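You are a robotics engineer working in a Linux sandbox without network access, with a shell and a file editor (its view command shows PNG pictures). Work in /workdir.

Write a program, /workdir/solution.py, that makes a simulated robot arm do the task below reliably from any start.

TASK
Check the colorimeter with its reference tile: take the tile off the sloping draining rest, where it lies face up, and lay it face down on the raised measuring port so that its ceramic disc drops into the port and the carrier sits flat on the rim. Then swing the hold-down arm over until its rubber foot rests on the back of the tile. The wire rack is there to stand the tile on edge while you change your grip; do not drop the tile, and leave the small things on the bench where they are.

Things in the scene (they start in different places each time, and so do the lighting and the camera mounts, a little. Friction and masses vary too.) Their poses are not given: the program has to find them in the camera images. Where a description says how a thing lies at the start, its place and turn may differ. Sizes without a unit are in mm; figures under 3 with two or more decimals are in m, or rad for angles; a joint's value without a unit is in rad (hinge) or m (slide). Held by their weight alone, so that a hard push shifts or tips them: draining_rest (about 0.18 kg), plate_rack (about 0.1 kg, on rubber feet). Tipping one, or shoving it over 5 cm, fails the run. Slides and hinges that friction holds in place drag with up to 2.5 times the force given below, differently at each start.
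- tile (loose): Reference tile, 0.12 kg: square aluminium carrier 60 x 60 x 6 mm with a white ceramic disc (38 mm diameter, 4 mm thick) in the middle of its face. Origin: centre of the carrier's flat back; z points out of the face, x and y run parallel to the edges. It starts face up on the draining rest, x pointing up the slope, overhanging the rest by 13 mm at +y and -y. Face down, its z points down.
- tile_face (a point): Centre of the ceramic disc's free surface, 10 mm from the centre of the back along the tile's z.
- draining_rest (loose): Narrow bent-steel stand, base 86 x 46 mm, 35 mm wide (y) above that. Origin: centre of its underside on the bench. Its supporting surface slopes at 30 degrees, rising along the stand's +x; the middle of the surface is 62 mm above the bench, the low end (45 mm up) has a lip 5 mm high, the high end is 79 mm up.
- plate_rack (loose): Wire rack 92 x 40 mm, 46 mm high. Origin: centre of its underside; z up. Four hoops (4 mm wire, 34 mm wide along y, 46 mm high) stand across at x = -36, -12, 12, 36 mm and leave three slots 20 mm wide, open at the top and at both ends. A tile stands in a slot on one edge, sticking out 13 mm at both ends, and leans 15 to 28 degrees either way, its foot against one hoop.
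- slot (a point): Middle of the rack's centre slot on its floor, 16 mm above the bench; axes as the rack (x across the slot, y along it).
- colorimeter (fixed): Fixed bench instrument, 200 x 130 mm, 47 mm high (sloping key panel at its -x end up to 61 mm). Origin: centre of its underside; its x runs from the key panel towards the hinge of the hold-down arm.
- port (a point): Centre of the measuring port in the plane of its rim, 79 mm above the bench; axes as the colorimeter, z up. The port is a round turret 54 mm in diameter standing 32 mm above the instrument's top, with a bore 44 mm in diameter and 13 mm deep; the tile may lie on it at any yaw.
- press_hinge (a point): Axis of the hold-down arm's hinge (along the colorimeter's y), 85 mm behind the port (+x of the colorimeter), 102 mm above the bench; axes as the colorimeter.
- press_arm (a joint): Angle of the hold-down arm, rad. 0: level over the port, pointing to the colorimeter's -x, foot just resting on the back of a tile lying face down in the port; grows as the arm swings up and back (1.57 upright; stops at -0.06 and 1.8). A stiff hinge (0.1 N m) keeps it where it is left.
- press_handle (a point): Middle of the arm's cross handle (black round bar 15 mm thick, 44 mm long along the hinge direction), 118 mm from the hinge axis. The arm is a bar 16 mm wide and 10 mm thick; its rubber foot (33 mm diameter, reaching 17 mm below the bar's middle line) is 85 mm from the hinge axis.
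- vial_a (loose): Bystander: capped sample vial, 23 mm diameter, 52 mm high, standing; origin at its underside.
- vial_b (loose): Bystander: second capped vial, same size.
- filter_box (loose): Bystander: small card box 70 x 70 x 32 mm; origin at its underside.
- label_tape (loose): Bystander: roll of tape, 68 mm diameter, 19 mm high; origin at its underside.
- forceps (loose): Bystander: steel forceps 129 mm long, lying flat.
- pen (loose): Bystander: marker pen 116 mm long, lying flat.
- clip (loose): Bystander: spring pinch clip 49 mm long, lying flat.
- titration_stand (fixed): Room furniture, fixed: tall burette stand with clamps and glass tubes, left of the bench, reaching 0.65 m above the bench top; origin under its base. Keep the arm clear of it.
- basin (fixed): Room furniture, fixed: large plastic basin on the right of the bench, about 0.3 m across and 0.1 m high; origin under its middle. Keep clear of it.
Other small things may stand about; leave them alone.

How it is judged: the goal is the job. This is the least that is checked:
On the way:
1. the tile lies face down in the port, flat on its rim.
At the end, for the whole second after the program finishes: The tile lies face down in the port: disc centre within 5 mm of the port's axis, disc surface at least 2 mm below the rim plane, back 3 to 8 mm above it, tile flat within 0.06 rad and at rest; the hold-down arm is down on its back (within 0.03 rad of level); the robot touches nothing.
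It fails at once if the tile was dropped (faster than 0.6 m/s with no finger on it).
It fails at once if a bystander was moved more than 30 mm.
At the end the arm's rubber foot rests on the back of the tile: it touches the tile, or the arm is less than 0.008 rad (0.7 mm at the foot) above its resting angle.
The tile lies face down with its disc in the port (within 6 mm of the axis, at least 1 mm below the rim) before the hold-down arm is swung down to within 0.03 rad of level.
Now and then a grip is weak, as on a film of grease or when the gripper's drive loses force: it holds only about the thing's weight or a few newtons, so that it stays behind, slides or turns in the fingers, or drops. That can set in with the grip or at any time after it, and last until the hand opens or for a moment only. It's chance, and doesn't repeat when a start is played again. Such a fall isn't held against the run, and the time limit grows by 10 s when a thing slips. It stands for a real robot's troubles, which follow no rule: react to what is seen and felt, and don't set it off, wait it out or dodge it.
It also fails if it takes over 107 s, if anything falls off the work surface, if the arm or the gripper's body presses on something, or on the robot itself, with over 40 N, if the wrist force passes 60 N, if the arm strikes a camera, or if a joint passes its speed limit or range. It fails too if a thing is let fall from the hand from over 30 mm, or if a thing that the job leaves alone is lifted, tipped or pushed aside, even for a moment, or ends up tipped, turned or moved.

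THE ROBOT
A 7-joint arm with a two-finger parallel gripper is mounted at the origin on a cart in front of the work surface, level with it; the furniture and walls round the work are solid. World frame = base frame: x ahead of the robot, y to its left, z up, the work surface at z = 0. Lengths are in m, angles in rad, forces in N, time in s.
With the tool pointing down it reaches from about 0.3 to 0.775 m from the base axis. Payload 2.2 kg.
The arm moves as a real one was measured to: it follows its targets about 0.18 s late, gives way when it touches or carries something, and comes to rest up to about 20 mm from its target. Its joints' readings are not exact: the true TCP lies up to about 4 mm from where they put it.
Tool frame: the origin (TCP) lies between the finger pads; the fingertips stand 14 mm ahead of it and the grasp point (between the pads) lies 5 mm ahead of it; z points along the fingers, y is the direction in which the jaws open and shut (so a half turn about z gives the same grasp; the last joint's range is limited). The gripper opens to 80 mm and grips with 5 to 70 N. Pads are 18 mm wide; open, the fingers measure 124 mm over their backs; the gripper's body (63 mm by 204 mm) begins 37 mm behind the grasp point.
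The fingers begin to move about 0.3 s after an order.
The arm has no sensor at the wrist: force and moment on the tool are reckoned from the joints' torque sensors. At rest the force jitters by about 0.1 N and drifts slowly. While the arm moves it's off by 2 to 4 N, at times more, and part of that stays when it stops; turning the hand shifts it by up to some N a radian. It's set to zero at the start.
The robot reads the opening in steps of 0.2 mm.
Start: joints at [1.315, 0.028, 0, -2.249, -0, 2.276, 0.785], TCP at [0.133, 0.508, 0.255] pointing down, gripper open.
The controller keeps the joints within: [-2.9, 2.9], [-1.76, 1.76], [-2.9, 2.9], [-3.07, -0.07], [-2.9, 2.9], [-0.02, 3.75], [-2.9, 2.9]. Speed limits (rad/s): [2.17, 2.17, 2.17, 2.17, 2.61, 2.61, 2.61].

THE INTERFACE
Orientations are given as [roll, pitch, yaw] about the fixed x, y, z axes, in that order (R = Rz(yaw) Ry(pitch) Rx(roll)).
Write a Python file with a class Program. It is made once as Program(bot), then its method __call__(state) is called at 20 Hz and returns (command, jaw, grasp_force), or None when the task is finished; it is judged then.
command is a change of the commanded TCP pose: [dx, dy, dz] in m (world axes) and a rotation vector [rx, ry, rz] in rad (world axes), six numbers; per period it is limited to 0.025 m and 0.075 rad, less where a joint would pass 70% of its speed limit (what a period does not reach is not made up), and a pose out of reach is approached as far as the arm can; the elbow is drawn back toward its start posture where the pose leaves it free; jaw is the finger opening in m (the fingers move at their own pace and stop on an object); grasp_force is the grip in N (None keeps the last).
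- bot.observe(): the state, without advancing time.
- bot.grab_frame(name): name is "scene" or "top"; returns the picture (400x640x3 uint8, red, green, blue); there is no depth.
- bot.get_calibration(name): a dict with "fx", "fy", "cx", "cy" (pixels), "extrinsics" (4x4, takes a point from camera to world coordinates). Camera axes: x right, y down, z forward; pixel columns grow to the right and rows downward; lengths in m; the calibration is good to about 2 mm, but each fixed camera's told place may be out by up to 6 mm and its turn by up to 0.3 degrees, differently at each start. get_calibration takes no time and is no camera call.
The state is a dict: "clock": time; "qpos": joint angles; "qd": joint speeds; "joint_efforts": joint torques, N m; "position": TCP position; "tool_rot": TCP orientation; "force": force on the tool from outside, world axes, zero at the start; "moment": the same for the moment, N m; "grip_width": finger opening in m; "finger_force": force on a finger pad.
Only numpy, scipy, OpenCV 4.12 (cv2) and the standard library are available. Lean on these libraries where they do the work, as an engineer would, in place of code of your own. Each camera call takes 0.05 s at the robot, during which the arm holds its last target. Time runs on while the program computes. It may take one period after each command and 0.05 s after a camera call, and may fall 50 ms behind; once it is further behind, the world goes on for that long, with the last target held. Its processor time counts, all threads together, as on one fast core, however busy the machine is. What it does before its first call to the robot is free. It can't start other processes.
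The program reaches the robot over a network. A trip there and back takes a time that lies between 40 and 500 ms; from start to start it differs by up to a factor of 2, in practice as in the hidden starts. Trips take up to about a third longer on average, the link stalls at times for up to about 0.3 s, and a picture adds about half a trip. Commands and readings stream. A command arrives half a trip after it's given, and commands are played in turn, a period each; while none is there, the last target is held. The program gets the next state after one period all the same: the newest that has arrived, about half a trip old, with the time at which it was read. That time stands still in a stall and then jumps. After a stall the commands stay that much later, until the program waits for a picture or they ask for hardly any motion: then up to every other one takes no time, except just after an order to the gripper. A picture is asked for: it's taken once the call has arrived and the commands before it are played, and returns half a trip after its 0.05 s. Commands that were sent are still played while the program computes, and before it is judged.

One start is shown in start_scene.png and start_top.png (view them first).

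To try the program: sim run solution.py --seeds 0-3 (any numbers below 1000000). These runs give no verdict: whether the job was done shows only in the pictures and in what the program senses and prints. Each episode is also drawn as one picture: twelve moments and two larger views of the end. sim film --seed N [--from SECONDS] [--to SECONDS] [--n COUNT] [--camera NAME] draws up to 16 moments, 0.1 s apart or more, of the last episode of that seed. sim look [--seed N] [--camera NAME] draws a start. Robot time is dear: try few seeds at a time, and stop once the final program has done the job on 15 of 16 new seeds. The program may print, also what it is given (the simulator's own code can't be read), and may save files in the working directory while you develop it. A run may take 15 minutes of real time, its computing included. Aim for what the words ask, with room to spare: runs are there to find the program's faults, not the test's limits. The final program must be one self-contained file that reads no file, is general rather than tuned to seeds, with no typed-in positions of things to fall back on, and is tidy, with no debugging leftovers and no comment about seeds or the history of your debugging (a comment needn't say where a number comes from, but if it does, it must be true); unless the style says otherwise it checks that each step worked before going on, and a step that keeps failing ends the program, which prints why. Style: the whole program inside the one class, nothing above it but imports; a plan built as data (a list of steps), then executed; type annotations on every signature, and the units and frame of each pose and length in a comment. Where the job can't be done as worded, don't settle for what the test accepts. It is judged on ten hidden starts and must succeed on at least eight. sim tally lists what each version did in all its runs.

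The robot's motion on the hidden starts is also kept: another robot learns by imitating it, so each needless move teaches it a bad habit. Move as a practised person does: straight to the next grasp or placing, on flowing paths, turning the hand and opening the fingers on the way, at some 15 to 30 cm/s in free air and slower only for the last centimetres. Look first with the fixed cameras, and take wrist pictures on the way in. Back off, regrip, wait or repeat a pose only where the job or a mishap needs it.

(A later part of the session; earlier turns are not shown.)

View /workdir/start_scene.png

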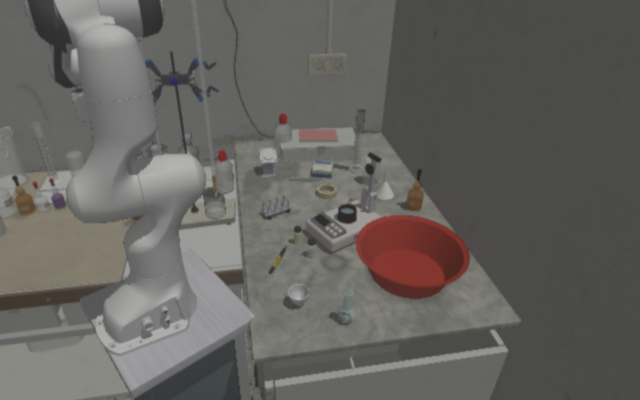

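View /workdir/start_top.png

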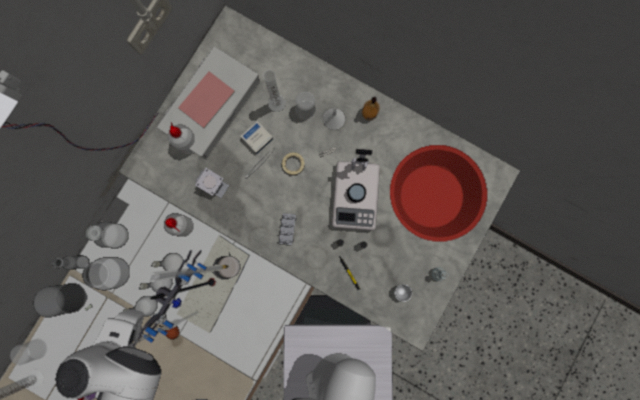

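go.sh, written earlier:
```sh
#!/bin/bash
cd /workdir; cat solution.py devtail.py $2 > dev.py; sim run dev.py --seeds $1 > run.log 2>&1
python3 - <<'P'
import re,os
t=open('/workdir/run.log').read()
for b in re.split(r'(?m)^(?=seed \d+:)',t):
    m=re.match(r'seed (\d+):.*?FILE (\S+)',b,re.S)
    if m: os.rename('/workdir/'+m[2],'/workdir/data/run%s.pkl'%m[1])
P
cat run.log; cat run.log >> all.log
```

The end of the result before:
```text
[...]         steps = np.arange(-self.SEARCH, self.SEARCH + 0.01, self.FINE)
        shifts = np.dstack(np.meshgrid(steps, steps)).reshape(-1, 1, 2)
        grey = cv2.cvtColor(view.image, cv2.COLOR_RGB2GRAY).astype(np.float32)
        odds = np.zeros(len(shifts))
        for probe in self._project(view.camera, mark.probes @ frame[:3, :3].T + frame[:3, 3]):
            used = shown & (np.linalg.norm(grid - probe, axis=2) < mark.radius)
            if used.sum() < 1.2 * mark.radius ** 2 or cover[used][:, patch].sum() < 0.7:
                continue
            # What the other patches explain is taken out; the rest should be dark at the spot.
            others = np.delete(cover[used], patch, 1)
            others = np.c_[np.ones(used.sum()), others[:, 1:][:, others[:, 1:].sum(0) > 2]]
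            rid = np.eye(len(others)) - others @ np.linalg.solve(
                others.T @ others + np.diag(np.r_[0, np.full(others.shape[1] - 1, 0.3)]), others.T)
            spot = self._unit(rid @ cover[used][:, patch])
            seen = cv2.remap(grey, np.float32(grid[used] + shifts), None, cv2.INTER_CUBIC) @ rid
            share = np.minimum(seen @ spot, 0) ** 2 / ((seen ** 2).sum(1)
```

```bash
cd /workdir; awk '/def _mark_odds/{f=1} f' solution.py; cat go.sh devtail.py ed.py
```

```bash
cd /workdir; sed -n 425,433p solution.py; cat rv.py t21.py armfit.py; ls; sim tally
```

```text
    def _mark_odds(self, view: View, mark: Mark) -> Optional[np.ndarray]:
        """Logarithm of the odds that a mark is there, for each small shift; None if it cannot show."""
        shape, frame = mark.items[mark.index]
        facing = self._unit(view.camera["extrinsics"][:3, 3] - frame[:3, 3]) @ frame[:3, 2]
        if len(shape.normals) == 1 and facing < 0.25:
            return None
        window = self._window(view.camera, [(shape, frame)], 6)
        cover, shown = self._cover(view.camera, mark.items, window), self._shown(view, frame, window)
        patch = 1 + sum(len(other.names) for other, _ in mark.items[:mark.index])
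        grid = np.dstack(np.meshgrid(*(np.arange(size) for size in window[2:]))) + window[:2]
        steps = np.arange(-self.SEARCH, self.SEARCH + 0.01, self.FINE)
        shifts = np.dstack(np.meshgrid(steps, steps)).reshape(-1, 1, 2)
        grey = cv2.cvtColor(view.image, cv2.COLOR_RGB2GRAY).astype(np.float32)
        odds = np.zeros(len(shifts))
        for probe in self._project(view.camera, mark.probes @ frame[:3, :3].T + frame[:3, 3]):
            used = shown & (np.linalg.norm(grid - probe, axis=2) < mark.radius)
            if used.sum() < 1.2 * mark.radius ** 2 or cover[used][:, patch].sum() < 0.7:
                continue
            # What the other patches explain is taken out; the rest should be dark at the spot.
            others = np.delete(cover[used], patch, 1)
            others = np.c_[np.ones(used.sum()), others[:, 1:][:, others[:, 1:].sum(0) > 2]]
            rid = np.eye(len(others)) - others @ np.linalg.solve(
                others.T @ others + np.diag(np.r_[0, np.full(others.shape[1] - 1, 0.3)]), others.T)
            spot = self._unit(rid @ cover[used][:, patch])
            seen = cv2.remap(grey, np.float32(grid[used] + shifts), None, cv2.INTER_CUBIC) @ rid
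            share = np.minimum(seen @ spot, 0) ** 2 / ((seen ** 2).sum(1) + 4 * len(spot))
            odds -= 5 / len(mark.probes) ** 0.7 * np.log(1 - 0.97 * share)
        if not odds.any():
            return None
        blur = mark.error * view.camera["fx"] / self._depth(view.camera, frame[:3, 3]) / self.FINE
        odds = cv2.GaussianBlur(np.exp(odds).reshape(len(steps), -1), (0, 0), blur)
        return np.float32(np.log(0.2 + odds / 15))

    # ------------------------------------------------------------------ models against pictures

    def _tile_on_rest(self) -> np.ndarray:
        """Frame of the tile in the draining rest's axes, lying against the lip."""
        return self._upright([0, 0, 0.062], pitch=-np.pi / 6) @ self._upright([-0.0022, 0, 0.003])

    def _make_shapes(self) -> dict:
        """What the things look like. Sizes here are in mm, in each thing's own axes."""
        solid, signs = self._solid, [(a, b) for a in (-1, 1) for b in (-1, 1)]

        def placed(faces: list, frame: np.ndarray) -> list:
            return [(material, face @ frame[:3, :3].T + frame[:3, 3]) for material, face in faces]

        screws = [face for a, b in signs for face in solid("black", (4.2, 4.2, 0), (24.3 * a, 24.3 * b, 3), 8)]
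        tile = (placed(screws, self._upright([0, 0, 0], roll=np.pi)) + solid("carrier", (60, 60, 6), (0, 0, 0))
                + screws + solid("disc", (38, 38, 4), (0, 0, 5), 16))
        resting = placed(tile, self._tile_on_rest())
        rest = (solid("base", (86, 46, 3), (-1, 0, 1.5)) + solid("far end", (12, 46, 0), (36, 0, 3))
                + solid("near end", (12, 46, 0), (-38, 0, 3)) + solid("leg", (3, 35, 74), (26, 0, 38))
                + solid("leg", (3, 35, 44), (-26, 0, 23))
                + placed(solid("slope", (68, 35, 3), (2.2, 0, -4.5)), self._tile_on_rest()))
        rack = [face for a, b in signs for face in solid("black", (15, 15, 5), (35 * a, 13.7 * b, 2.5), 8)]
        rack += solid("plate", (90, 38.3, 9), (0, 0, 9.5))
        for material, size, y, z in [("sill", (3.2, 33, 3.2), 0, 16.5), ("post", (3.2, 3.2, 28), 15, 30),
                                     ("post", (3.2, 3.2, 28), -15, 30), ("bar", (3.2, 33, 3.2), 0, 44)]:
            rack += [face for x in (36, 12, -12, -36) for face in solid(material, size, (x, y, z))]
        panel = solid("panel", (47.6, 111, 0), (0, 0, 0)) + solid("black", (23.6, 48.3, 0), (0, 25.5, 0))
        for x in (-9, 9):
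            panel += [face for y in (-12, -28, -44) for face in solid("key", (11, 11, 0), (x, y, 1))]
        turret = solid("black", (52.5, 52.5, 32), (0, 0, 63), 24)
        outer, inner = turret[-1][1], solid("black", (44, 44, 0), (0, 0, 79), 24)[0][1]
        port = (solid("black", (55.5, 55.5, 3), (0, 0, 48.5), 24) + turret[-1:]
                + solid("window", (44, 44, 0), (0, 0, 66.5), 24) + turret[:-2]
                + [("black rim", np.array([outer[i - 1], outer[i], inner[i], inner[i - 1]]))
                   for i in range(24)])
        lever = solid("black", (32, 32, 4), (-85, 0, -15), 12) + placed(
            solid("black", (14, 14, 43), (0, 0, 0), 10), self._upright([-0.118, 0, 0], roll=np.pi / 2))
        # A finger: origin in the middle of the pad's gripping face, z outward, y towards the wrist.
        finger = (solid("black", (17.5, 18, 7.5), (0, 0, 3.75)) + solid("finger", (18, 19, 5), (0, 0.5, 10))
                  + placed(solid("finger", (19, 26, 7), (0, 0, 0)),
                           self._upright([0, 0.021, 0.014], roll=0.42)))
        parts = {"tile": tile, "resting tile": resting, "loaded rest": rest + resting, "rack": rack,
                 "colorimeter": placed(panel, self._upright([-0.072, 0, 0.054], pitch=-0.23)) + port,
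                 "lever": lever, "finger": finger, "screw": solid("black", (4.2, 4.2, 0), (0, 0, 0), 8),
                 "wrist cap": solid("black", (70, 66.3, 0), (0, 0, 0), 24),
                 "wrist window": solid("black", (7.4, 19.5, 0), (0, 0, 0))}
        return {name: self._shape(faces) for name, faces in parts.items()}

    @staticmethod
    def _solid(material: str, size: tuple, middle: tuple, sides: int = 4) -> list:
        """Faces (m) of a box, or with more sides of a cylinder along z, given in mm; top face last."""
        angles = (np.arange(sides) + 0.5) * 2 * np.pi / sides
        scale = 0.5 ** 0.5 if sides == 4 else 0.5 / np.sinc(2 / sides) ** 0.5
        low, high = ((np.column_stack([scale * np.cos(angles), scale * np.sin(angles), np.full(sides, z)])
                      * size + middle) / 1000 for z in (-0.5, 0.5))
        walls = [np.array([low[i - 1], low[i], high[i], high[i - 1]]) for i in range(sides)]
        return [(material, face) for face in (walls + [low[::-1], high] if size[2] else [high])]

    def _shape(self, faces: list) -> Shape:
        normals = np.array([self._unit(np.cross(face[1] - face[0], face[2] - face[1]))
                            for _, face in faces])
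        keys = [(material, 4 if material.startswith("black") else int(np.r_[n[:2], -n[:2], n[2], -n[2]].argmax()))
                for (material, _), n in zip(faces, normals)]
        names = sorted(set(keys))
        return self.Shape(np.vstack([face for _, face in faces]),
                          np.cumsum([0] + [len(face) for _, face in faces]), normals,
                          np.array([names.index(key) for key in keys]), names)

    @staticmethod
    def _project(camera: dict, points: np.ndarray) -> np.ndarray:
        """Pixels of points (m, world)."""
        local = (points - camera["extrinsics"][:3, 3]) @ camera["extrinsics"][:3, :3]
        return local[..., :2] / local[..., 2:] * [camera["fx"], camera["fy"]] + [camera["cx"], camera["cy"]]

    @staticmethod
    def _on_plane(camera: dict, pixels: np.ndarray, height: float) -> np.ndarray:
        """Points (m, world) at a height (m) that show at some pixels."""
        rays = np.column_stack([(pixels - [camera["cx"], camera["cy"]]) / [camera["fx"], camera["fy"]],
                                np.ones(len(pixels))]) @ camera["extrinsics"][:3, :3].T
        eye = camera["extrinsics"][:3, 3]
        return eye + rays * (height - eye[2]) / rays[:, 2:]

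    def _window(self, camera: dict, items: list, margin: int) -> tuple:
        """Left, top, width and height in pixels round some items, each a (shape, frame)."""
        pixels = np.vstack([self._project(camera, shape.corners @ frame[:3, :3].T + frame[:3, 3])
                            for shape, frame in items])
        low = np.clip(np.floor(pixels.min(0)) - margin, 8, [620, 380])
        high = np.clip(np.ceil(pixels.max(0)) + margin, low + 8, [632, 392])
        return tuple(int(value) for value in (*low, *(high - low)))

    def _draw(self, camera: dict, items: list, window: tuple, colours: np.ndarray) -> np.ndarray:
        """Sharp, enlarged drawing of items, with one row of four channel values for each patch."""
        canvas = np.zeros((window[3] * self.SUBPIXELS, window[2] * self.SUBPIXELS, 4), np.uint8)
        colours, first = colours.tolist(), 0
        for shape, frame in items:
            eye = (camera["extrinsics"][:3, 3] - frame[:3, 3]) @ frame[:3, :3]
            pixels = self._project(camera, shape.corners @ frame[:3, :3].T + frame[:3, 3])
            fine = np.rint(((pixels - window[:2] + 0.5) * self.SUBPIXELS - 0.5) * 16).astype(np.int32)
            facing = np.flatnonzero(((eye - shape.corners[shape.cuts[:-1]]) * shape.normals).sum(1) > 0)
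            for face in facing if eye[2] > 0 else facing[::-1]:
                cv2.fillConvexPoly(canvas, fine[shape.cuts[face]:shape.cuts[face + 1]],
                                   colours[first + shape.patches[face]], cv2.LINE_8, 4)
            first += len(shape.names)
        return canvas

    def _cover(self, camera: dict, items: list, window: tuple) -> np.ndarray:
        """Share of each pixel that the background (first) and each patch of the items has."""
        count, (width, height) = 1 + sum(len(shape.names) for shape, _ in items), window[2:]
        labels = self._draw(camera, items, window, np.outer(np.arange(1, count), np.ones(4)))[..., 0]
        rows, columns = np.indices(labels.shape) // self.SUBPIXELS
        cover = np.bincount(((rows * width + columns) * count + labels).ravel(),
                            minlength=height * width * count).reshape(height, width, count)
        return cv2.GaussianBlur(cover / self.SUBPIXELS ** 2, (5, 5), self.BLUR)

    @staticmethod
    def _depth(camera: dict, points: np.ndarray) -> np.ndarray:
        """Distance (m) of points (m, world) in front of a camera."""
        return (points - camera["extrinsics"][:3, 3]) @ camera["extrinsics"][:3, 2]

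    def _shown(self, view: View, frame: np.ndarray, window: tuple) -> np.ndarray:
        """The pixels of a window in which the robot does not hide a thing at a frame."""
        left, top, width, height = window
        return view.depth[top:top + height, left:left + width] > self._depth(view.camera, frame[:3, 3]) - 0.02

    def _render(self, camera: dict, items: list, window: tuple, colours: np.ndarray) -> tuple:
        """Items in some colours as the camera would show them, and the share of background left."""
        sharp = self._draw(camera, items, window, np.c_[colours.clip(0, 255), np.full(len(colours), 255)])
        small = cv2.resize(sharp.astype(np.float32), window[2:], interpolation=cv2.INTER_AREA)
        soft = cv2.GaussianBlur(small, (5, 5), self.BLUR)
        return soft[..., :3], 1 - soft[..., 3:] / 255

    @staticmethod
    def _bands(image: np.ndarray) -> np.ndarray:
        """Fine detail of brightness, and blueness against the surroundings, which marks metal."""
        image = image.astype(np.float32)
        grey, blue = image.mean(2), image @ np.float32([-0.6, -0.4, 1])
        return np.dstack([np.tanh((grey - cv2.GaussianBlur(grey, (0, 0), 2)) / 15),
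                          0.9 * np.tanh((cv2.GaussianBlur(blue, (0, 0), 0.7)
                                         - cv2.GaussianBlur(blue, (0, 0), 5)) / 6)])

    def _stencil(self, camera: dict, items: list, window: tuple) -> np.ndarray:
        """The bands of items in their rough colours, their sides in shade."""
        looks = [(*self.PAINT[material], 0 if side == 4 else -50)
                 for shape, _ in items for material, side in shape.names]
        colours = 120 + np.array(looks) @ [[1, 1, 1], [-1, 0, 1], [1, 1, 1]]
        picture, background = self._render(camera, items, window, colours)
        return self._bands(picture + 120 * background)

    def _match(self, view: View, items: list, reach: int) -> np.ndarray:
        """How like some items the picture is (up to 1), for each shift of up to so many pixels."""
        left, top, width, height = window = self._window(view.camera, items, 3)
        shown = self._shown(view, items[0][1], window)[..., None]
        part = view.bands[top - reach:top + height + reach, left - reach:left + width + reach]
        scores = cv2.matchTemplate(part, self._stencil(view.camera, items, window) * shown,
                                   cv2.TM_CCORR_NORMED)
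        return scores * np.float32(shown.mean() ** 0.5)

    def _fit(self, views: list, model: Callable, spread: Sequence[float], steps: Sequence[float],
             start: Optional[np.ndarray] = None) -> tuple:
        """Parameters with which model(parameters, view) best explains the pictures.

        They are expected within their spread of zero, and a step changes the pictures just
        noticeably. Also returns how uncertain each parameter remains.
        """
        x = np.zeros(len(spread)) if start is None else start
        prior = np.diag(1 / np.square(spread))
        for _ in range(8):
            curvature, slope = map(sum, zip(*(self._compare(view, model, x, steps) for view in views)))
            change = np.linalg.solve(curvature + prior, slope - prior @ x)
            size = abs(change / steps).max()
            x = x + change * min(1.3, 3 / (size + 1e-9))
            if size < 0.15:
                break
        return x, np.sqrt(np.diag(np.linalg.inv(curvature + prior)))

    def _compare(self, view: View, model: Callable, x: np.ndarray, steps: Sequence[float]) -> tuple:
        """Gauss-Newton terms of one picture; the patches' colours and the background are free."""
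        items, count = model(x, view), len(x)
        left, top, width, height = window = self._window(view.camera, items, 5)
        dark = np.array([name.startswith("black") for shape, _ in items for name, _ in shape.names])
        cover = self._cover(view.camera, items, window)
        used = cv2.dilate(np.uint8(cover[..., 0] < 0.5), cv2.getStructuringElement(cv2.MORPH_ELLIPSE, (7, 7)))
        used = (used > 0) & self._shown(view, items[0][1], window)
        if used.sum() < 20:
            return np.zeros((count, count)), np.zeros(count)
        seen = view.image[top:top + height, left:left + width][used].astype(float)
        # The background is a smooth sheet with a knot every five pixels.
        down, across = (np.maximum(0, 1 - abs(index[:, None] - np.arange(0, size + 4, 5)) / 5)
                        for index, size in zip(np.nonzero(used), (height, width)))
        sheet = (down[:, :, None] * across[:, None, :]).reshape(len(seen), -1)
        eyes = [np.eye(hats.shape[1]) for hats in (down, across)]
        bends = np.vstack([np.kron(np.diff(eyes[0], axis=0), eyes[1]),
                           np.kron(eyes[0], np.diff(eyes[1], axis=0))])
        basis = np.c_[cover[used][:, 1:], sheet * cover[used][:, :1]]
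        firmness = np.r_[np.where(dark, 1.0, 0.03), np.full(sheet.shape[1], 1e-4)]
        usual = np.tile(seen.mean(0), (len(firmness), 1))
        usual[:len(dark)][dark] = 30
        penalty = np.diag(firmness)
        penalty[len(dark):, len(dark):] += 0.3 * bends.T @ bends
        weights = np.ones((len(seen), 1))
        for _ in range(3):
            normal = basis.T @ (basis * weights) + penalty
            colours = np.linalg.solve(normal, basis.T @ (seen * weights) + firmness[:, None] * usual)
            errors = (seen - basis @ colours) @ self.MIX
            weights = 1 / (1 + (errors ** 2).mean(1, keepdims=True) / self.NOISE ** 2)
        backdrop = sheet @ colours[len(dark):]

        def picture(parameters: np.ndarray) -> np.ndarray:
            drawn, share = self._render(view.camera, model(parameters, view), window, colours[:len(dark)])
            return (drawn[used] + backdrop * share[used]) @ self.MIX

        rates = np.stack([(picture(x + step) - picture(x - step)) / (2 * step.sum())
                          for step in np.diag(steps)], -1)
        weighted = rates * weights[..., None]
        shared = basis.T @ weighted.reshape(len(seen), -1)
        curvature = (weighted.reshape(-1, count).T @ rates.reshape(-1, count)
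                     - shared.reshape(-1, count).T @ np.linalg.solve(normal, shared).reshape(-1, count))
        # Neighbouring pixels and the three colours err together, so the evidence counts for less.
        worth = 1 / (8 * self.NOISE ** 2)
        return worth * curvature, worth * weighted.reshape(-1, count).T @ errors.ravel()
#!/bin/bash
cd /workdir; cat solution.py devtail.py $2 > dev.py; sim run dev.py --seeds $1 > run.log 2>&1
python3 - <<'P'
import re,os
t=open('/workdir/run.log').read()
for b in re.split(r'(?m)^(?=seed \d+:)',t):
    m=re.match(r'seed (\d+):.*?FILE (\S+)',b,re.S)
    if m: os.rename('/workdir/'+m[2],'/workdir/data/run%s.pkl'%m[1])
P
cat run.log; cat run.log >> all.log


Base = Program
import pickle, time
np.set_printoptions(precision=3, suppress=True, linewidth=200)
class Program(Base):
    def __init__(s, bot):
        s.D = dict(ticks=[], looks=[], marks=[]); s.tag = 'start'
        super().__init__(bot)
        for n in ('_take', '_stand', '_lay', '_swing', '_recover'):
            setattr(s, n, s._wrapstep(n, getattr(s, n)))
    def say(s, *a): print('%.1f' % s.state['clock'], *a)
    def _wrapstep(s, n, f):
        def g(*a):
            s.tag = n; s.D['marks'].append((s.state['clock'], n)); s.say('==', n, *[tuple(round(float(v), 2) if not isinstance(v, str) else v for v in x[1:]) for x in a])
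            yield from f(*a)
        return g
    def _views(s):
        v = super()._views()
        s.D['looks'].append(dict(tag=s.tag, views=[(x.camera, x.image, x.links) for x in v], state=s.state, bias=s.bias.copy(), spread=s.bias_doubt.copy(), stage=tuple(s.stage) if hasattr(s, 'stage') else None))
        return v
    def _locate_hand(s, *a):
        t = time.process_time(); r = super()._locate_hand(*a); h = s.stage.hold
        s.D['looks'][-1].update(bias2=s.bias.copy(), hold2=h)
        s.say('look bias', (s.bias * 1e3).round(1), 'hold', None if h is None else (h * [1e3, 1e3, 57.3]).round(1), 'track', ((s._hand() - s.aim)*[1e3,1e3,1e3,57.3,57.3] - np.r_[(s.bias - s.D['looks'][-1]['bias'])*1e3,0,0]).round(1), 'cpu %.2f' % (time.process_time() - t))
        return r
    def _rest(s):
        yield from super()._rest()
        s.say('rest err', ((s._hand() - s.aim) * [1e3, 1e3, 1e3, 57.3, 57.3]).round(1), 'F', s.state['force'].round(1))
    def _set_jaw(s, o):
        yield from super()._set_jaw(o)
        s.say('jaw', round(s.state['grip_width'] * 1e3, 1), round(s.state['finger_force'], 1), 'err', ((s._hand() - s.aim) * [1e3, 1e3, 1e3, 57.3, 57.3]).round(1))
    def __call__(s, st):
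        try: r = super().__call__(st)
        except Exception:
            import traceback; print(traceback.format_exc()); r = None
        s.D['ticks'].append((st, s.aim.copy(), s.joints.copy(), s.sent.copy(), s.bias.copy(), s.tag))
        if r is None:
            s.D['world'] = {k: getattr(s, k, None) for k in ('colorimeter', 'rack', 'rest', 'stand', 'basin', 'lever', 'cameras', 'trip')}
            f = 'data/r_%d.pkl' % time.time_ns(); pickle.dump(s.D, open(f, 'wb')); print('FILE', f, 'trip %.2f lever %.3f' % (s.trip, getattr(s, 'lever', 9)))
        return r
import re
def edit(*pairs,fn='/workdir/solution.py'):
    s=open(fn).read()
    for a,b in zip(pairs[::2],pairs[1::2]):
        assert s.count(a)==1,(s.count(a),a)
        s=s.replace(a,b)
    open(fn,'w').write(s)
def method(name,new,fn='/workdir/solution.py'):
    s=open(fn).read()
    m=re.search(r'(    @staticmethod\n)?    def %s\(.*?(?=\n\n    (def |@|# ---)|\Z)'%name,s,re.S); assert m,name
    s=s[:m.start()]+new.strip('\n')+s[m.end():] if new.strip() else s[:m.start()]+s[m.end()+2:]
    open(fn,'w').write(s.rstrip('\n')+'\n')
```

```text
        """Gap (m) between the robot and each obstacle, the stand first, and the gap wanted."""
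        hinge = self.colorimeter @ self._upright([self.HINGE_BACK, 0, self.HINGE_HEIGHT], pitch=self.lever)
        # Each obstacle: the gap wanted (m) and its blocks. A block: frame; middle and half sizes
        # in that frame (mm); radius added round about (mm).
        obstacles = [
            (0.03, [(self.stand, (-10, 26, 400), (112, 2, 43), 3), (self.stand, (-10, 9, 400), (86, 10, 56), 4),
                    (self.stand, (63, 10, 325), (0, 0, 325), 7), (self.stand, (-82, 10, 325), (0, 0, 325), 7)]),
            (0.025, [(np.eye(4), (0, 0, -1000), (2000, 2000, 1020), 0)]),
            (0.02, [(self.basin, (0, 0, 50), (0, 0, 50), 150)]),
from common import *; import solution,sys; from t1 import crop,st as stretch
Pr=solution.Program
np.set_printoptions(precision=2,suppress=True,linewidth=220)
def loadrun(s):
    D=pickle.load(open('/workdir/data/run%s.pkl'%s,'rb'));P=Pr(None)
    for k,v in D['world'].items(): setattr(P,k,v)
    return D,P
def qof(P,links):
    q=[];prev=np.eye(4)
    for k in range(7):
        T=np.linalg.inv(prev)@links[k];q.append(np.arctan2(-T[0,1],T[0,0]));prev=links[k]
    return np.array(q)
def setup(P,L,keep=False):
    P.state=L['state'];P.stage=Pr.Stage(*L['stage'][:4])
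    if not keep: P.bias=L['bias'].copy();P.bias_doubt=L['spread'].copy() if L['spread'].ndim==2 else np.diag(L['spread'])**2
    return [P._view(v[0],v[1],qof(P,v[2]) if len(v)==3 else L['state']['qpos']) for v in L['views']]
def overlay(P,v,items,k=8,h=25,c=None):
    c=proj(v.camera,v.links[7,:3,3]+P.bias) if c is None else c
    im=stretch(crop(v.image,c,h,k));o=im.copy()
    hid=crop((v.depth<P._depth(v.camera,items[0][1][:3,3])-.02).astype(np.uint8)*255,c,h,k)>128;o[hid]=o[hid]*.7+[0,0,50]
    for sh,T in items:
        eye=(v.camera['extrinsics'][:3,3]-T[:3,3])@T[:3,:3]
        uv=(proj(v.camera,sh.corners@T[:3,:3].T+T[:3,3])-c+h)*k
        for f in np.flatnonzero(((eye-sh.corners[sh.cuts[:-1]])*sh.normals).sum(1)>0):
            m=sh.names[sh.patches[f]][0]
            if m!='finger':cv2.polylines(o,[np.int32(uv[sh.cuts[f]:sh.cuts[f+1]]*16)],True,(255,0,0) if m=='black' else (0,255,0),1,cv2.LINE_AA,4)
    return np.hstack([im,o])
def peaks(P,v,bias,hold):
    o=[]
    for m in P._hand_marks(v,bias,hold):
        c=P._mark_odds(v,m)
        if c is None: o.append(None);continue
        w=np.exp(c-c.max());g=np.dstack(np.meshgrid(*[np.arange(len(c))*P.FINE-P.SEARCH]*2));pk=g.reshape(-1,2)[c.argmax()];w*=np.linalg.norm(g-pk,axis=2)<1.5
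        T=m.items[m.index][1];mu=(g*w[...,None]).sum((0,1))/w.sum();d=(g-mu).reshape(-1,2);C=(d.T*w.ravel())@d/w.sum();sc=P._depth(v.camera,T[:3,3])/v.camera['fx']*1e3
        o.append((mu*sc,c.max(),C*sc**2,T))
    return o
if __name__=='__main__':
    D,P=loadrun(sys.argv[1]);rows=[]
    for L in D['looks']:
        if 'bias2' not in L: continue
        vs=setup(P,L);P.bias=L['bias2']
        rows.append(np.hstack([overlay(P,v,P._hand_marks(v,L['bias2'],L['hold2'])[2].items) for v in vs]))
    cv2.imwrite('z.png',np.vstack(rows[:6])[...,::-1])
    T=D['ticks'];t=np.array([a[0]['clock'] for a in T]);g=lambda k:np.array([a[0][k] for a in T])
    Q=g('qpos');H=P._frames(Q)[:,7,:3,3]+np.array([a[4] for a in T]);A=np.array([a[1] for a in T]);lag=int(round((D['world']['trip']+.2)/.05))
    Ad=np.vstack([A[:1].repeat(lag,0),A[:-lag]]);J=np.array([a[2] for a in T]);Jd=np.vstack([J[:1].repeat(lag,0),J[:-lag]])
    plot([('err',t,np.clip((H-Ad[:,:3])*1e3,-15,15)),('z',t,np.clip(np.c_[H[:,2],A[:,2]],0,.16)),('q',t,Q),('F',t,g('force')),('w,ff',t,np.c_[g('grip_width')*1e3,g('finger_force')])],'z1.png',W=1800,H=200)
from rv import *; from scipy.optimize import least_squares; from multiprocessing import Pool
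def job(s):
    D,P=loadrun(s);out=[]
    for L in D['looks']:
        if 'bias2' not in L or (s==0 and L['tag']=='_stand' and len(L['views'][0])>3): continue
        vs=setup(P,L,True);P._locate_hand(vs);h=P.stage.hold;obs=[]
        for ci,v in enumerate(setup(P,L,True)):
            for k,p in enumerate(peaks(P,v,P.bias,h)):
                if p is not None and p[1]>2.5 and np.abs(p[0]).max()<8: obs.append((k,ci,p,v.camera['extrinsics'],v.links[7]))
        out.append((s,L['tag'],P.bias.copy(),obs))
    return out
LK=sum(Pool(4).map(job,eval(sys.argv[1])),[]);runs=sorted({l[0] for l in LK});n=len(LK)
def res(x,full=False):
    g=x[:9].reshape(3,3)*[[1,1,1],[1,1,1],[0,1,1]];y=x[9:9+9*n].reshape(n,9);z=x[9+9*n:9+9*n+2*len(runs)].reshape(-1,2);r=[x[:9]/10];rows=[]
    for (s,tag,b,obs),p in zip(LK,y):
        r+=[(b*1e3+p[:3]-[*z[runs.index(s)],0])/[1.8,1.8,1.8],p[3:6]/4,p[6:]/1.5]
        for k,ci,(mu,sc,C,T),E,H in obs:
            d=p[:3]+np.cross(p[3:6],T[:3,3]-H[:3,3]-b)+(T[:3,:3]@g[min(k,2)] if k<4 else H[:3,:3]@[p[6],0,p[7]])
            ray=T[:3,3]-E[:3,3];loc=ray@E[:3,:3];dl=d@E[:3,:3];e=mu-(dl[:2]-loc[:2]/loc[2]*dl[2]);rows.append((min(k,4),ci,*e))
            r.append(np.linalg.solve(np.linalg.cholesky(C*.6),e))
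    return np.array(rows) if full else np.concatenate(r)
o=least_squares(res,np.zeros(9+9*n+2*len(runs)),loss='soft_l1');sd=np.sqrt(np.diag(np.linalg.pinv(o.jac.T@o.jac)))
print('geom cap/window/pad (item axes)\n',o.x[:9].reshape(3,3),sd[:9])
R=res(o.x,True)
for k in range(5):
    for c in(0,1): m=R[(R[:,0]==k)&(R[:,1]==c),2:];print(k,c,len(m),m.mean(0),m.std(0))
for l,p in zip(LK,o.x[9:9+9*n].reshape(n,9)): print(l[0],l[1],l[2]*1e3+p[:3],p[:3],p[3:6])
from common import *; from kin import *
from scipy.optimize import least_squares
from multiprocessing import Pool
W=np.array([0,1,1,1,1,1,0])
def emu(pc,Rc,k=.03,w=W):
    q=Q0.copy();o=[]
    for p,R in zip(pc,Rc):
        for i in range(2):
            F=fk(q);J=jac(F);e=np.r_[p-F[7,:3,3],Ro.from_matrix(R@F[7,:3,:3].T).as_rotvec()]
            Ji=J.T@np.linalg.inv(J@J.T+1e-4*np.eye(6)); q=q+Ji@e+(k if i==0 else 0)*(np.eye(7)-Ji@J)@(w*(Q0-q))
        o.append(q)
    return np.array(o)
KQ=np.array([40,30,50,25,35,25,10.]);DQ=np.array([4,6,5,5,3,2,1.])
def step(q,v,qd,P,dt=.05,ext=None):
    J=jac(fk(q,.107));K=P['kx']*J.T@np.diag([750]*3+[15]*3)@J+np.diag(KQ*P['kq'])
    Dm=P['dx']*J.T@np.diag([37]*3+[2]*3)@J+np.diag(DQ*P['dq']);M=P['m']*J[:3].T@J[:3]+np.diag([.3,.5,.3,.3,.1,.1,.1])
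    A=M/dt+Dm+K*dt*.5;b=M@v/dt+K@(qd-q)-J[2]*P['sag']+(0 if ext is None else ext);f=P['f'];v=v.copy()
    for _ in range(12):
        for i in range(7):
            r=b[i]-A[i]@v+A[i,i]*v[i]; v[i]=(r-f[i] if r>f[i] else r+f[i] if r<-f[i] else 0)/A[i,i]
    return q+v*dt,v
def unpack(x): return dict(kx=x[0],kq=x[1],dx=x[2],dq=x[3],m=x[4],sag=x[5],f=x[6:13],delay=x[13],k=x[14],a=x[15])
if __name__=='__main__':
    d=pickle.load(open('data/exp1.pkl','rb'));L=d['log'];g=lambda k:np.array([l[0][k] for l in L]);pc=np.array([l[1] for l in L]);Rc=np.array([l[2] for l in L]);Q=g('qpos');t=g('clock')
    ti=np.arange(len(t))*.05; off=t-ti; idx=np.zeros(len(t),int); jumps=np.flatnonzero(np.diff(off)>.4)+1
    # pad with the periods spent on pictures
    rep=np.ones(len(t),int); rep[jumps-1]+=np.round(np.diff(off)[jumps-1]/.05).astype(int)
    pc2,Rc2=np.repeat(pc,rep,0),np.repeat(Rc,rep,0);JJ=np.array([jac(fk(q)) for q in Q]);speed=np.linalg.norm(g('qd'),axis=1);wt=1/(1+speed*8)
    def sim(x):
        P=unpack(x);qd=emu(pc,Rc,P['k']);qd=np.repeat(qd,rep,0);tt=np.arange(len(qd))*.05
        q=Q[0].copy();v=np.zeros(7);o=[];z=qd[0]
        for k in range(len(qd)):
            z=z+P['a']*(qd[k]-z);q,v=step(q,v,z,P);o.append(q)
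        o=np.array(o);return np.array([np.interp(t,tt+P['delay'],o[:,j]) for j in range(7)]).T
    def res(x):
        e=sim(x)-Q;return (np.c_[np.einsum('nij,nj->ni',JJ,e)*[1e3,1e3,1e3,200,200,200],e*60]*wt[:,None]).ravel()
    x=np.array([1,1,1,1,4,4,1.3,1.2,.6,1.4,.7,.6,.4,.15,.03,.7]);sc=np.array([.3]*4+[2,2]+[.3]*7+[.03,.005,.2])
    def jac_(x):
        R=np.array(pool.map(res,[x]+[x+np.eye(16)[i]*sc[i]*.1 for i in range(16)]));return ((R[1:]-R[0])/(sc[:,None]*.1)).T
    pool=Pool(4);r=least_squares(res,x,jac_,x_scale=sc,loss='soft_l1',max_nfev=25,bounds=([0]*16,[9]*4+[20,20]+[5]*7+[1,1,1]))
    print(unpack(r.x.round(3)),np.sqrt(np.mean(r.fun.reshape(len(t),-1)**2,0)).round(2));pickle.dump(unpack(r.x),open('data/arm.pkl','wb'))
    e=np.einsum('nij,nj->ni',JJ,sim(r.x)-Q);plot([('p',ti,np.clip(e[:,:3]*1e3,-6,6)),('r',ti,np.clip(e[:,3:],-.03,.03))],'z.png')
all.log
armfit.py
armfit2.py
common.py
data
dev.py
devtail.py
ed.py
exp1.py
g.log
go.sh
grab.py
kin.py
mod.py
off.py
pics
run.log
rv.py
solution.py
start_scene.png
start_top.png
t1.py
t10.py
t11.py
t12.py
t13.py
t14.py
t15.py
t16.py
t17.py
t18.py
t19.py
t2.py
t20.py
t21.py
t3.py
t4.py
t5.py
t6.py
t7.py
t8.py
t9.py
vis.py
z.png
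z0.png
z1.png
z_scene.png
z_top.png
za.png
zb.png
zc.png
zcap.png
zwin.png
version 1, grab.py: 2 runs, on seeds 0-1; peak wrist force 0 N, highest fall 0 mm, largest shift of a thing to be left alone 0 mm
version 2, grab.py: 22 runs, on seeds 2-23; peak wrist force 0 N, highest fall 0 mm, largest shift of a thing to be left alone 0 mm
version 3, exp1.py: 1 runs, on seeds 12; peak wrist force 2 N, highest fall 0 mm, largest shift of a thing to be left alone 0 mm
version 4, dev.py: 1 runs, on seeds 11; peak wrist force 8 N, highest fall 0 mm, largest shift of a thing to be left alone 0 mm
version 5, dev.py: 3 runs, on seeds 0,16,19; peak wrist force 41 N, highest fall 0 mm, largest shift of a thing to be left alone 5 mm
The program as it stands hasn't run.
```

View /workdir/start_scene.png

View /workdir/start_top.png

```bash
cd /workdir; cat off.py; cat all.log | tail -130; ls pics | head -50
```

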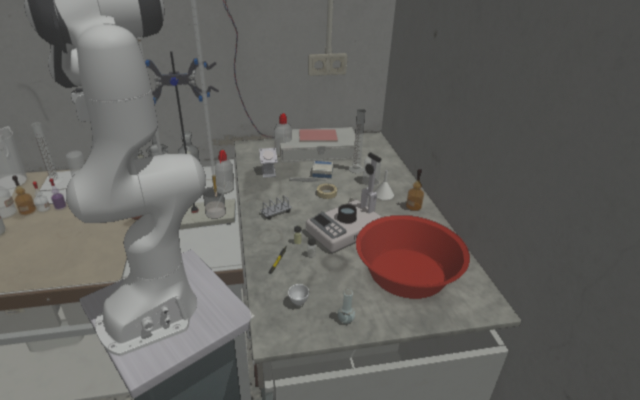

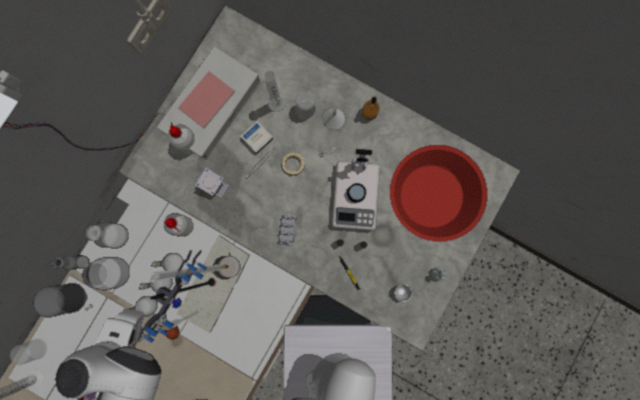

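```text
from common import *; import solution, time, sys
from multiprocessing import Pool
class Bot:
    def __init__(s,d): s.d=d;s.t=0
    def get_calibration(s,n): return s.d[n+'_cal']
    def grab_frame(s,n): s.t+=.3; return s.d[n][0]
    def observe(s): return dict(s.d['st'],clock=s.t)
def job(s):
    P=solution.Program(Bot(load(s)));t=time.process_time();P._survey();t1=time.process_time()
    ex=P._extend;log=[]
    try: plan=P._plan()
    except P.Failure as e: plan=[]
    t2=time.process_time()
    f=lambda T:(T[:2,3].round(3).tolist(),round(P._yaw(T),2))
    o='%d rest %s rack %s col %s t %.2f %.2f\n'%(s,f(P.rest),f(P.rack),f(P.colorimeter),t1-t,t2-t1)
    st=P.stage;q=P.joints
    for step in plan:
        a,b,af=P._ways(step,st);path=P._timed(st.hand,a+b);Q=[]
        for T in P._frame(path): q=P._follow(q,T);Q.append(q)
        Q=np.array(Q);room=P._clearance(P._frames(Q),step.action!='swing')[0];room[:40*(step is plan[0])]=1;rs=room[:,0].min();play=np.minimum(Q-P.LOW,P.HIGH-Q).min(0);k=np.unravel_index(room.argmin(),room.shape)
        if step.action!='swing' or abs(np.diff(Q,axis=0)).max()>.12: o+='     %s hd %.2f tilt %.0f slot %.0f w%s | stand %.0f | %.1fs room %.0f (ob %d at %d%%) play %.2f (j%d) vmax %.2f q %s\n'%(step.action,step.heading,np.degrees(af.hand[4]),step.slot*1e3,step.avoid[:1],rs*1e3,len(path)*.05,room.min()*1e3,k[1],100*k[0]/len(Q),play.min(),play.argmin()+1,abs(np.diff(Q,axis=0)).max()*20,q.round(1));st=af
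    return o
if __name__=='__main__':
    cv2.setNumThreads(1)
    for o in Pool(4).map(job,eval(sys.argv[1])): print(o,end='')
seed 11: ran (35.9 s, 1.1 s of it while the program computed)
  peaks (forces smoothed over 0.04 s; joint_speed as a share of its limit): {'wrist_N': 8.53, 'joint_speed': 0.59}
  printed:
    0.5 == _take (-0.46, -0.66, 0.0, '')
    6.2 look bias [-7.4  3.3  2.2] hold None track [-1.3 -0.5 -2.6 -0.1  0.2] cpu 0.15
    7.6 rest err [ 0.9  1.3  1.9  0.2 -0. ] F [ 2.2 -0.2  3.3]
    8.4 jaw 59.5 39.8 err [ 1.6  0.9  2.1  0.1 -0. ]
    8.4 == _stand (-0.12, 0.0, 0.0, '')
    11.6 look bias [-6.   0.2  0.3] hold [  -1.     7.  -111.8] track [-2.6  1.  -0.8  0.5 -0.2] cpu 0.29
    13.6 rest err [ 2.3 -0.4  1.4 -0.5  0.2] F [-4.4  4.5 -2.5]
    14.3 jaw 74.5 0.0 err [ 3.5  0.1  2.5 -0.4  0.3]
    14.3 == _take (-0.12, -0.58, 0.0, '')
    17.8 look bias [-9.5  2.1  4.1] hold None track [ 0.1 -0.2 -0.1 -0.9 -0. ] cpu 0.15
    19.4 rest err [ 3.5  0.9  3.3 -0.   0.3] F [2.9 2.3 1.9]
    20.3 jaw 59.7 39.5 err [ 3.7 -0.1  3.3  0.2  0.3]
    20.3 == _lay (-0.49, 0.0, 0.0, '')
    24.1 look bias [-11.9  -3.    2.7] hold [  1.    7.2 -41.1] track [ 1.4  0.  -0.7  0.4 -0.1] cpu 0.29
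    25.7 rest err [1.3 0.7 7.4 0.1 0.4] F [-8.7  2.2  3.1]
    26.4 jaw 74.2 0.0 err [0.9 0.7 5.5 0.1 0.2]
    28.3 look bias [-11.6  -1.7   3.3] hold None track [1.5 2.4 6.1 0.1 0.6] cpu 0.06
    28.3 == _swing (0.14, 0.0, 0.0, '')
    32.7 rest err [ 6.4 -1.3  8.9 -0.4  0.6] F [-2.2  0.1 10.3]
    Done: the tile is in the port and the hold-down arm is on it.
    FILE data/r_1799218178430552097.pkl trip 0.17 lever 0.001
seed 11 drawn, picture: /workdir/pics/film_26_11.png
1 run
seed 0: ran (36.6 s, 1.09 s of it while the program computed)
  peaks (forces smoothed over 0.04 s; joint_speed as a share of its limit): {'wrist_N': 10.2, 'joint_speed': 0.74}
  printed:
    0.5 == _take (0.47, -0.58, 0.0, 'stand')
    6.9 look bias [-0.   4.8  2.1] hold None track [ 1.2 -5.2 -2.4 -0.5 -0.1] cpu 0.07
    8.4 rest err [ 1.6  2.7 -2.3  0.2  0.2] F [ 5.  -3.1 -3.4]
    9.1 jaw 59.2 40.0 err [ 1.2  2.9 -2.   0.4  0.2]
    9.1 == _stand (0.81, 0.0, 0.02, 'stand')
    13.2 look bias [ 0.8 -2.7  1.1] hold [  -6.2    3.8 -117.4] track [-1.1  6.5  2.5  0.4 -0.9] cpu 0.39
    15.1 rest err [ 2.  -0.3  4.3 -0.1  0.8] F [-0.  -4.6  8. ]
    15.8 jaw 76.5 0.0 err [ 0.5  0.1  2.3 -0.1  0.6]
    15.8 == _take (0.81, -0.47, 0.0, '')
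    19.1 look bias [-1.2 -1.1  2.1] hold None track [-2.4 -1.3 -2.   0.3  1.1] cpu 0.09
    20.5 rest err [ 2.7  0.6  2.1 -0.3 -0. ] F [ 3.2 -2.1 -2.9]
    21.2 jaw 59.2 39.8 err [ 3.1  0.9  2.1 -0.3  0. ]
    21.2 == _lay (-0.69, 0.0, 0.0, '')
    25.1 look bias [-1.5 -2.4  0.7] hold [ -0.3   6.4 -46.3] track [ 2.4 -1.8  0.4 -0.2  0.3] cpu 0.33
    26.6 rest err [ 0.3  0.8  6.4  0.2 -0.1] F [  0.6 -11.8   8. ]
    27.3 jaw 72.6 0.0 err [ 0.1  1.4  5.7  0.2 -0.2]
    29.2 look bias [-1.3 -2.4  0.9] hold None track [-1.1  4.9  4.2 -0.1  0.1] cpu 0.06
    29.2 == _swing (-0.07, 0.0, 0.0, '')
    33.4 rest err [ 4.1 -3.4  6.7 -0.2  0.1] F [ 2.  -6.6 12.1]
    Done: the tile is in the port and the hold-down arm is on it.
    FILE data/r_1799218371966917062.pkl trip 0.15 lever 0.000
seed 0 drawn, picture: /workdir/pics/film_27_0.png
1 run
seed 16: ran (16.17 s, 0.78 s of it while the program computed)
  peaks (forces smoothed over 0.04 s; joint_speed as a share of its limit): {'wrist_N': 9.7, 'joint_speed': 0.62}
  printed:
    0.8 == _take (0.2, -0.84, 0.0, '')
    6.9 look bias [-1.5  6.1  0.1] hold None track [-3.5 -0.4 -1.2 -0.1  0.1] cpu 0.12
    8.6 rest err [3.8 1.  0.1 0.1 0.2] F [-4.   2.2  2.5]
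    9.6 jaw 59.5 39.9 err [3.5 1.2 0.1 0.1 0.2]
    9.6 == _stand (0.58, 0.0, 0.02, '')
    13.1 look bias [ 3.3  0.9 -2.5] hold [  -3.     8.5 -101.3] track [ 0.7 -1.1 -0.4 -0.3 -0.2] cpu 0.16
    Step 'stand' failed: the arm ran into something.
    14.5 == _recover
    Stopped: no recovery.
    FILE data/r_1799218438525197584.pkl trip 0.33 lever 1.654
seed 16 drawn, picture: /workdir/pics/film_28_16.png
1 run
seed 19: ran (35.88 s, 0.82 s of it while the program computed)
  peaks (forces smoothed over 0.04 s; joint_speed as a share of its limit): {'wrist_N': 41.08, 'joint_speed': 0.64}
  printed:
    0.7 == _take (0.46, -0.58, 0.0, 'stand')
    7.2 look bias [-9.1  5.9  4.1] hold None track [ 0.6 -3.5 -2.4 -0.4 -0.1] cpu 0.23
    9.0 rest err [-0.4  4.4  1.8  0.3  0.4] F [ 1.5  2.3 -3.8]
    9.8 jaw 59.5 40.0 err [-0.2  3.7  1.4  0.4  0.4]
    9.8 == _stand (3.18, 0.0, 0.0, 'stand')
    15.0 look bias [-3.2  5.9  1.8] hold [  -4.4    5.6 -118.4] track [-1.2  5.2 -3.3  0.4 -0.4] cpu 0.41
    17.1 rest err [-1.  -1.   4.5  0.1  0.1] F [-2.5  0.6  0.6]
    18.0 jaw 74.2 0.0 err [-0.5 -0.5  4.5  0.1  0.2]
    18.0 == _take (3.18, -0.47, 0.0, '')
    21.7 look bias [-4.3  4.5  3.4] hold None track [-1.2 -1.   5.  -0.2  0.3] cpu 0.09
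    23.4 rest err [ 0.4  0.   0.9 -0.   0. ] F [-1.4  0.8 -1.5]
    24.2 jaw 59.7 38.7 err [ 0.3  0.7 -0.1  0.   0.1]
    24.2 == _lay (1.02, 0.0, 0.0, 'lever')
    28.5 look bias [-2.2  7.1  2.2] hold [  3.6   4.1 -46.2] track [-0.9  0.3 -3.6  0.2 -0.1] cpu 0.50
    30.1 rest err [ 1.1  0.4  6.5 -0.1  0.2] F [1.6 1.3 0.2]
    30.9 jaw 76.0 0.0 err [ 1.6 -0.   6.1  0.1  0.2]
    32.7 look bias [-2.3  2.   3.3] hold None track [ 1.9 -0.7  5.4 -0.   0. ] cpu 0.14
    32.7 == _swing (3.22, 0.0, 0.0, '')
    Step 'swing' failed: the arm ran into something.
    34.2 == _recover
    Stopped: no recovery.
    FILE data/r_1799218577875323029.pkl trip 0.20 lever 1.580
seed 19 drawn, picture: /workdir/pics/film_29_19.png
1 run
film_25_12.png
film_26_11.png
film_27_0.png
film_28_16.png
film_29_19.png
look_1.png
part_0_19.png
```

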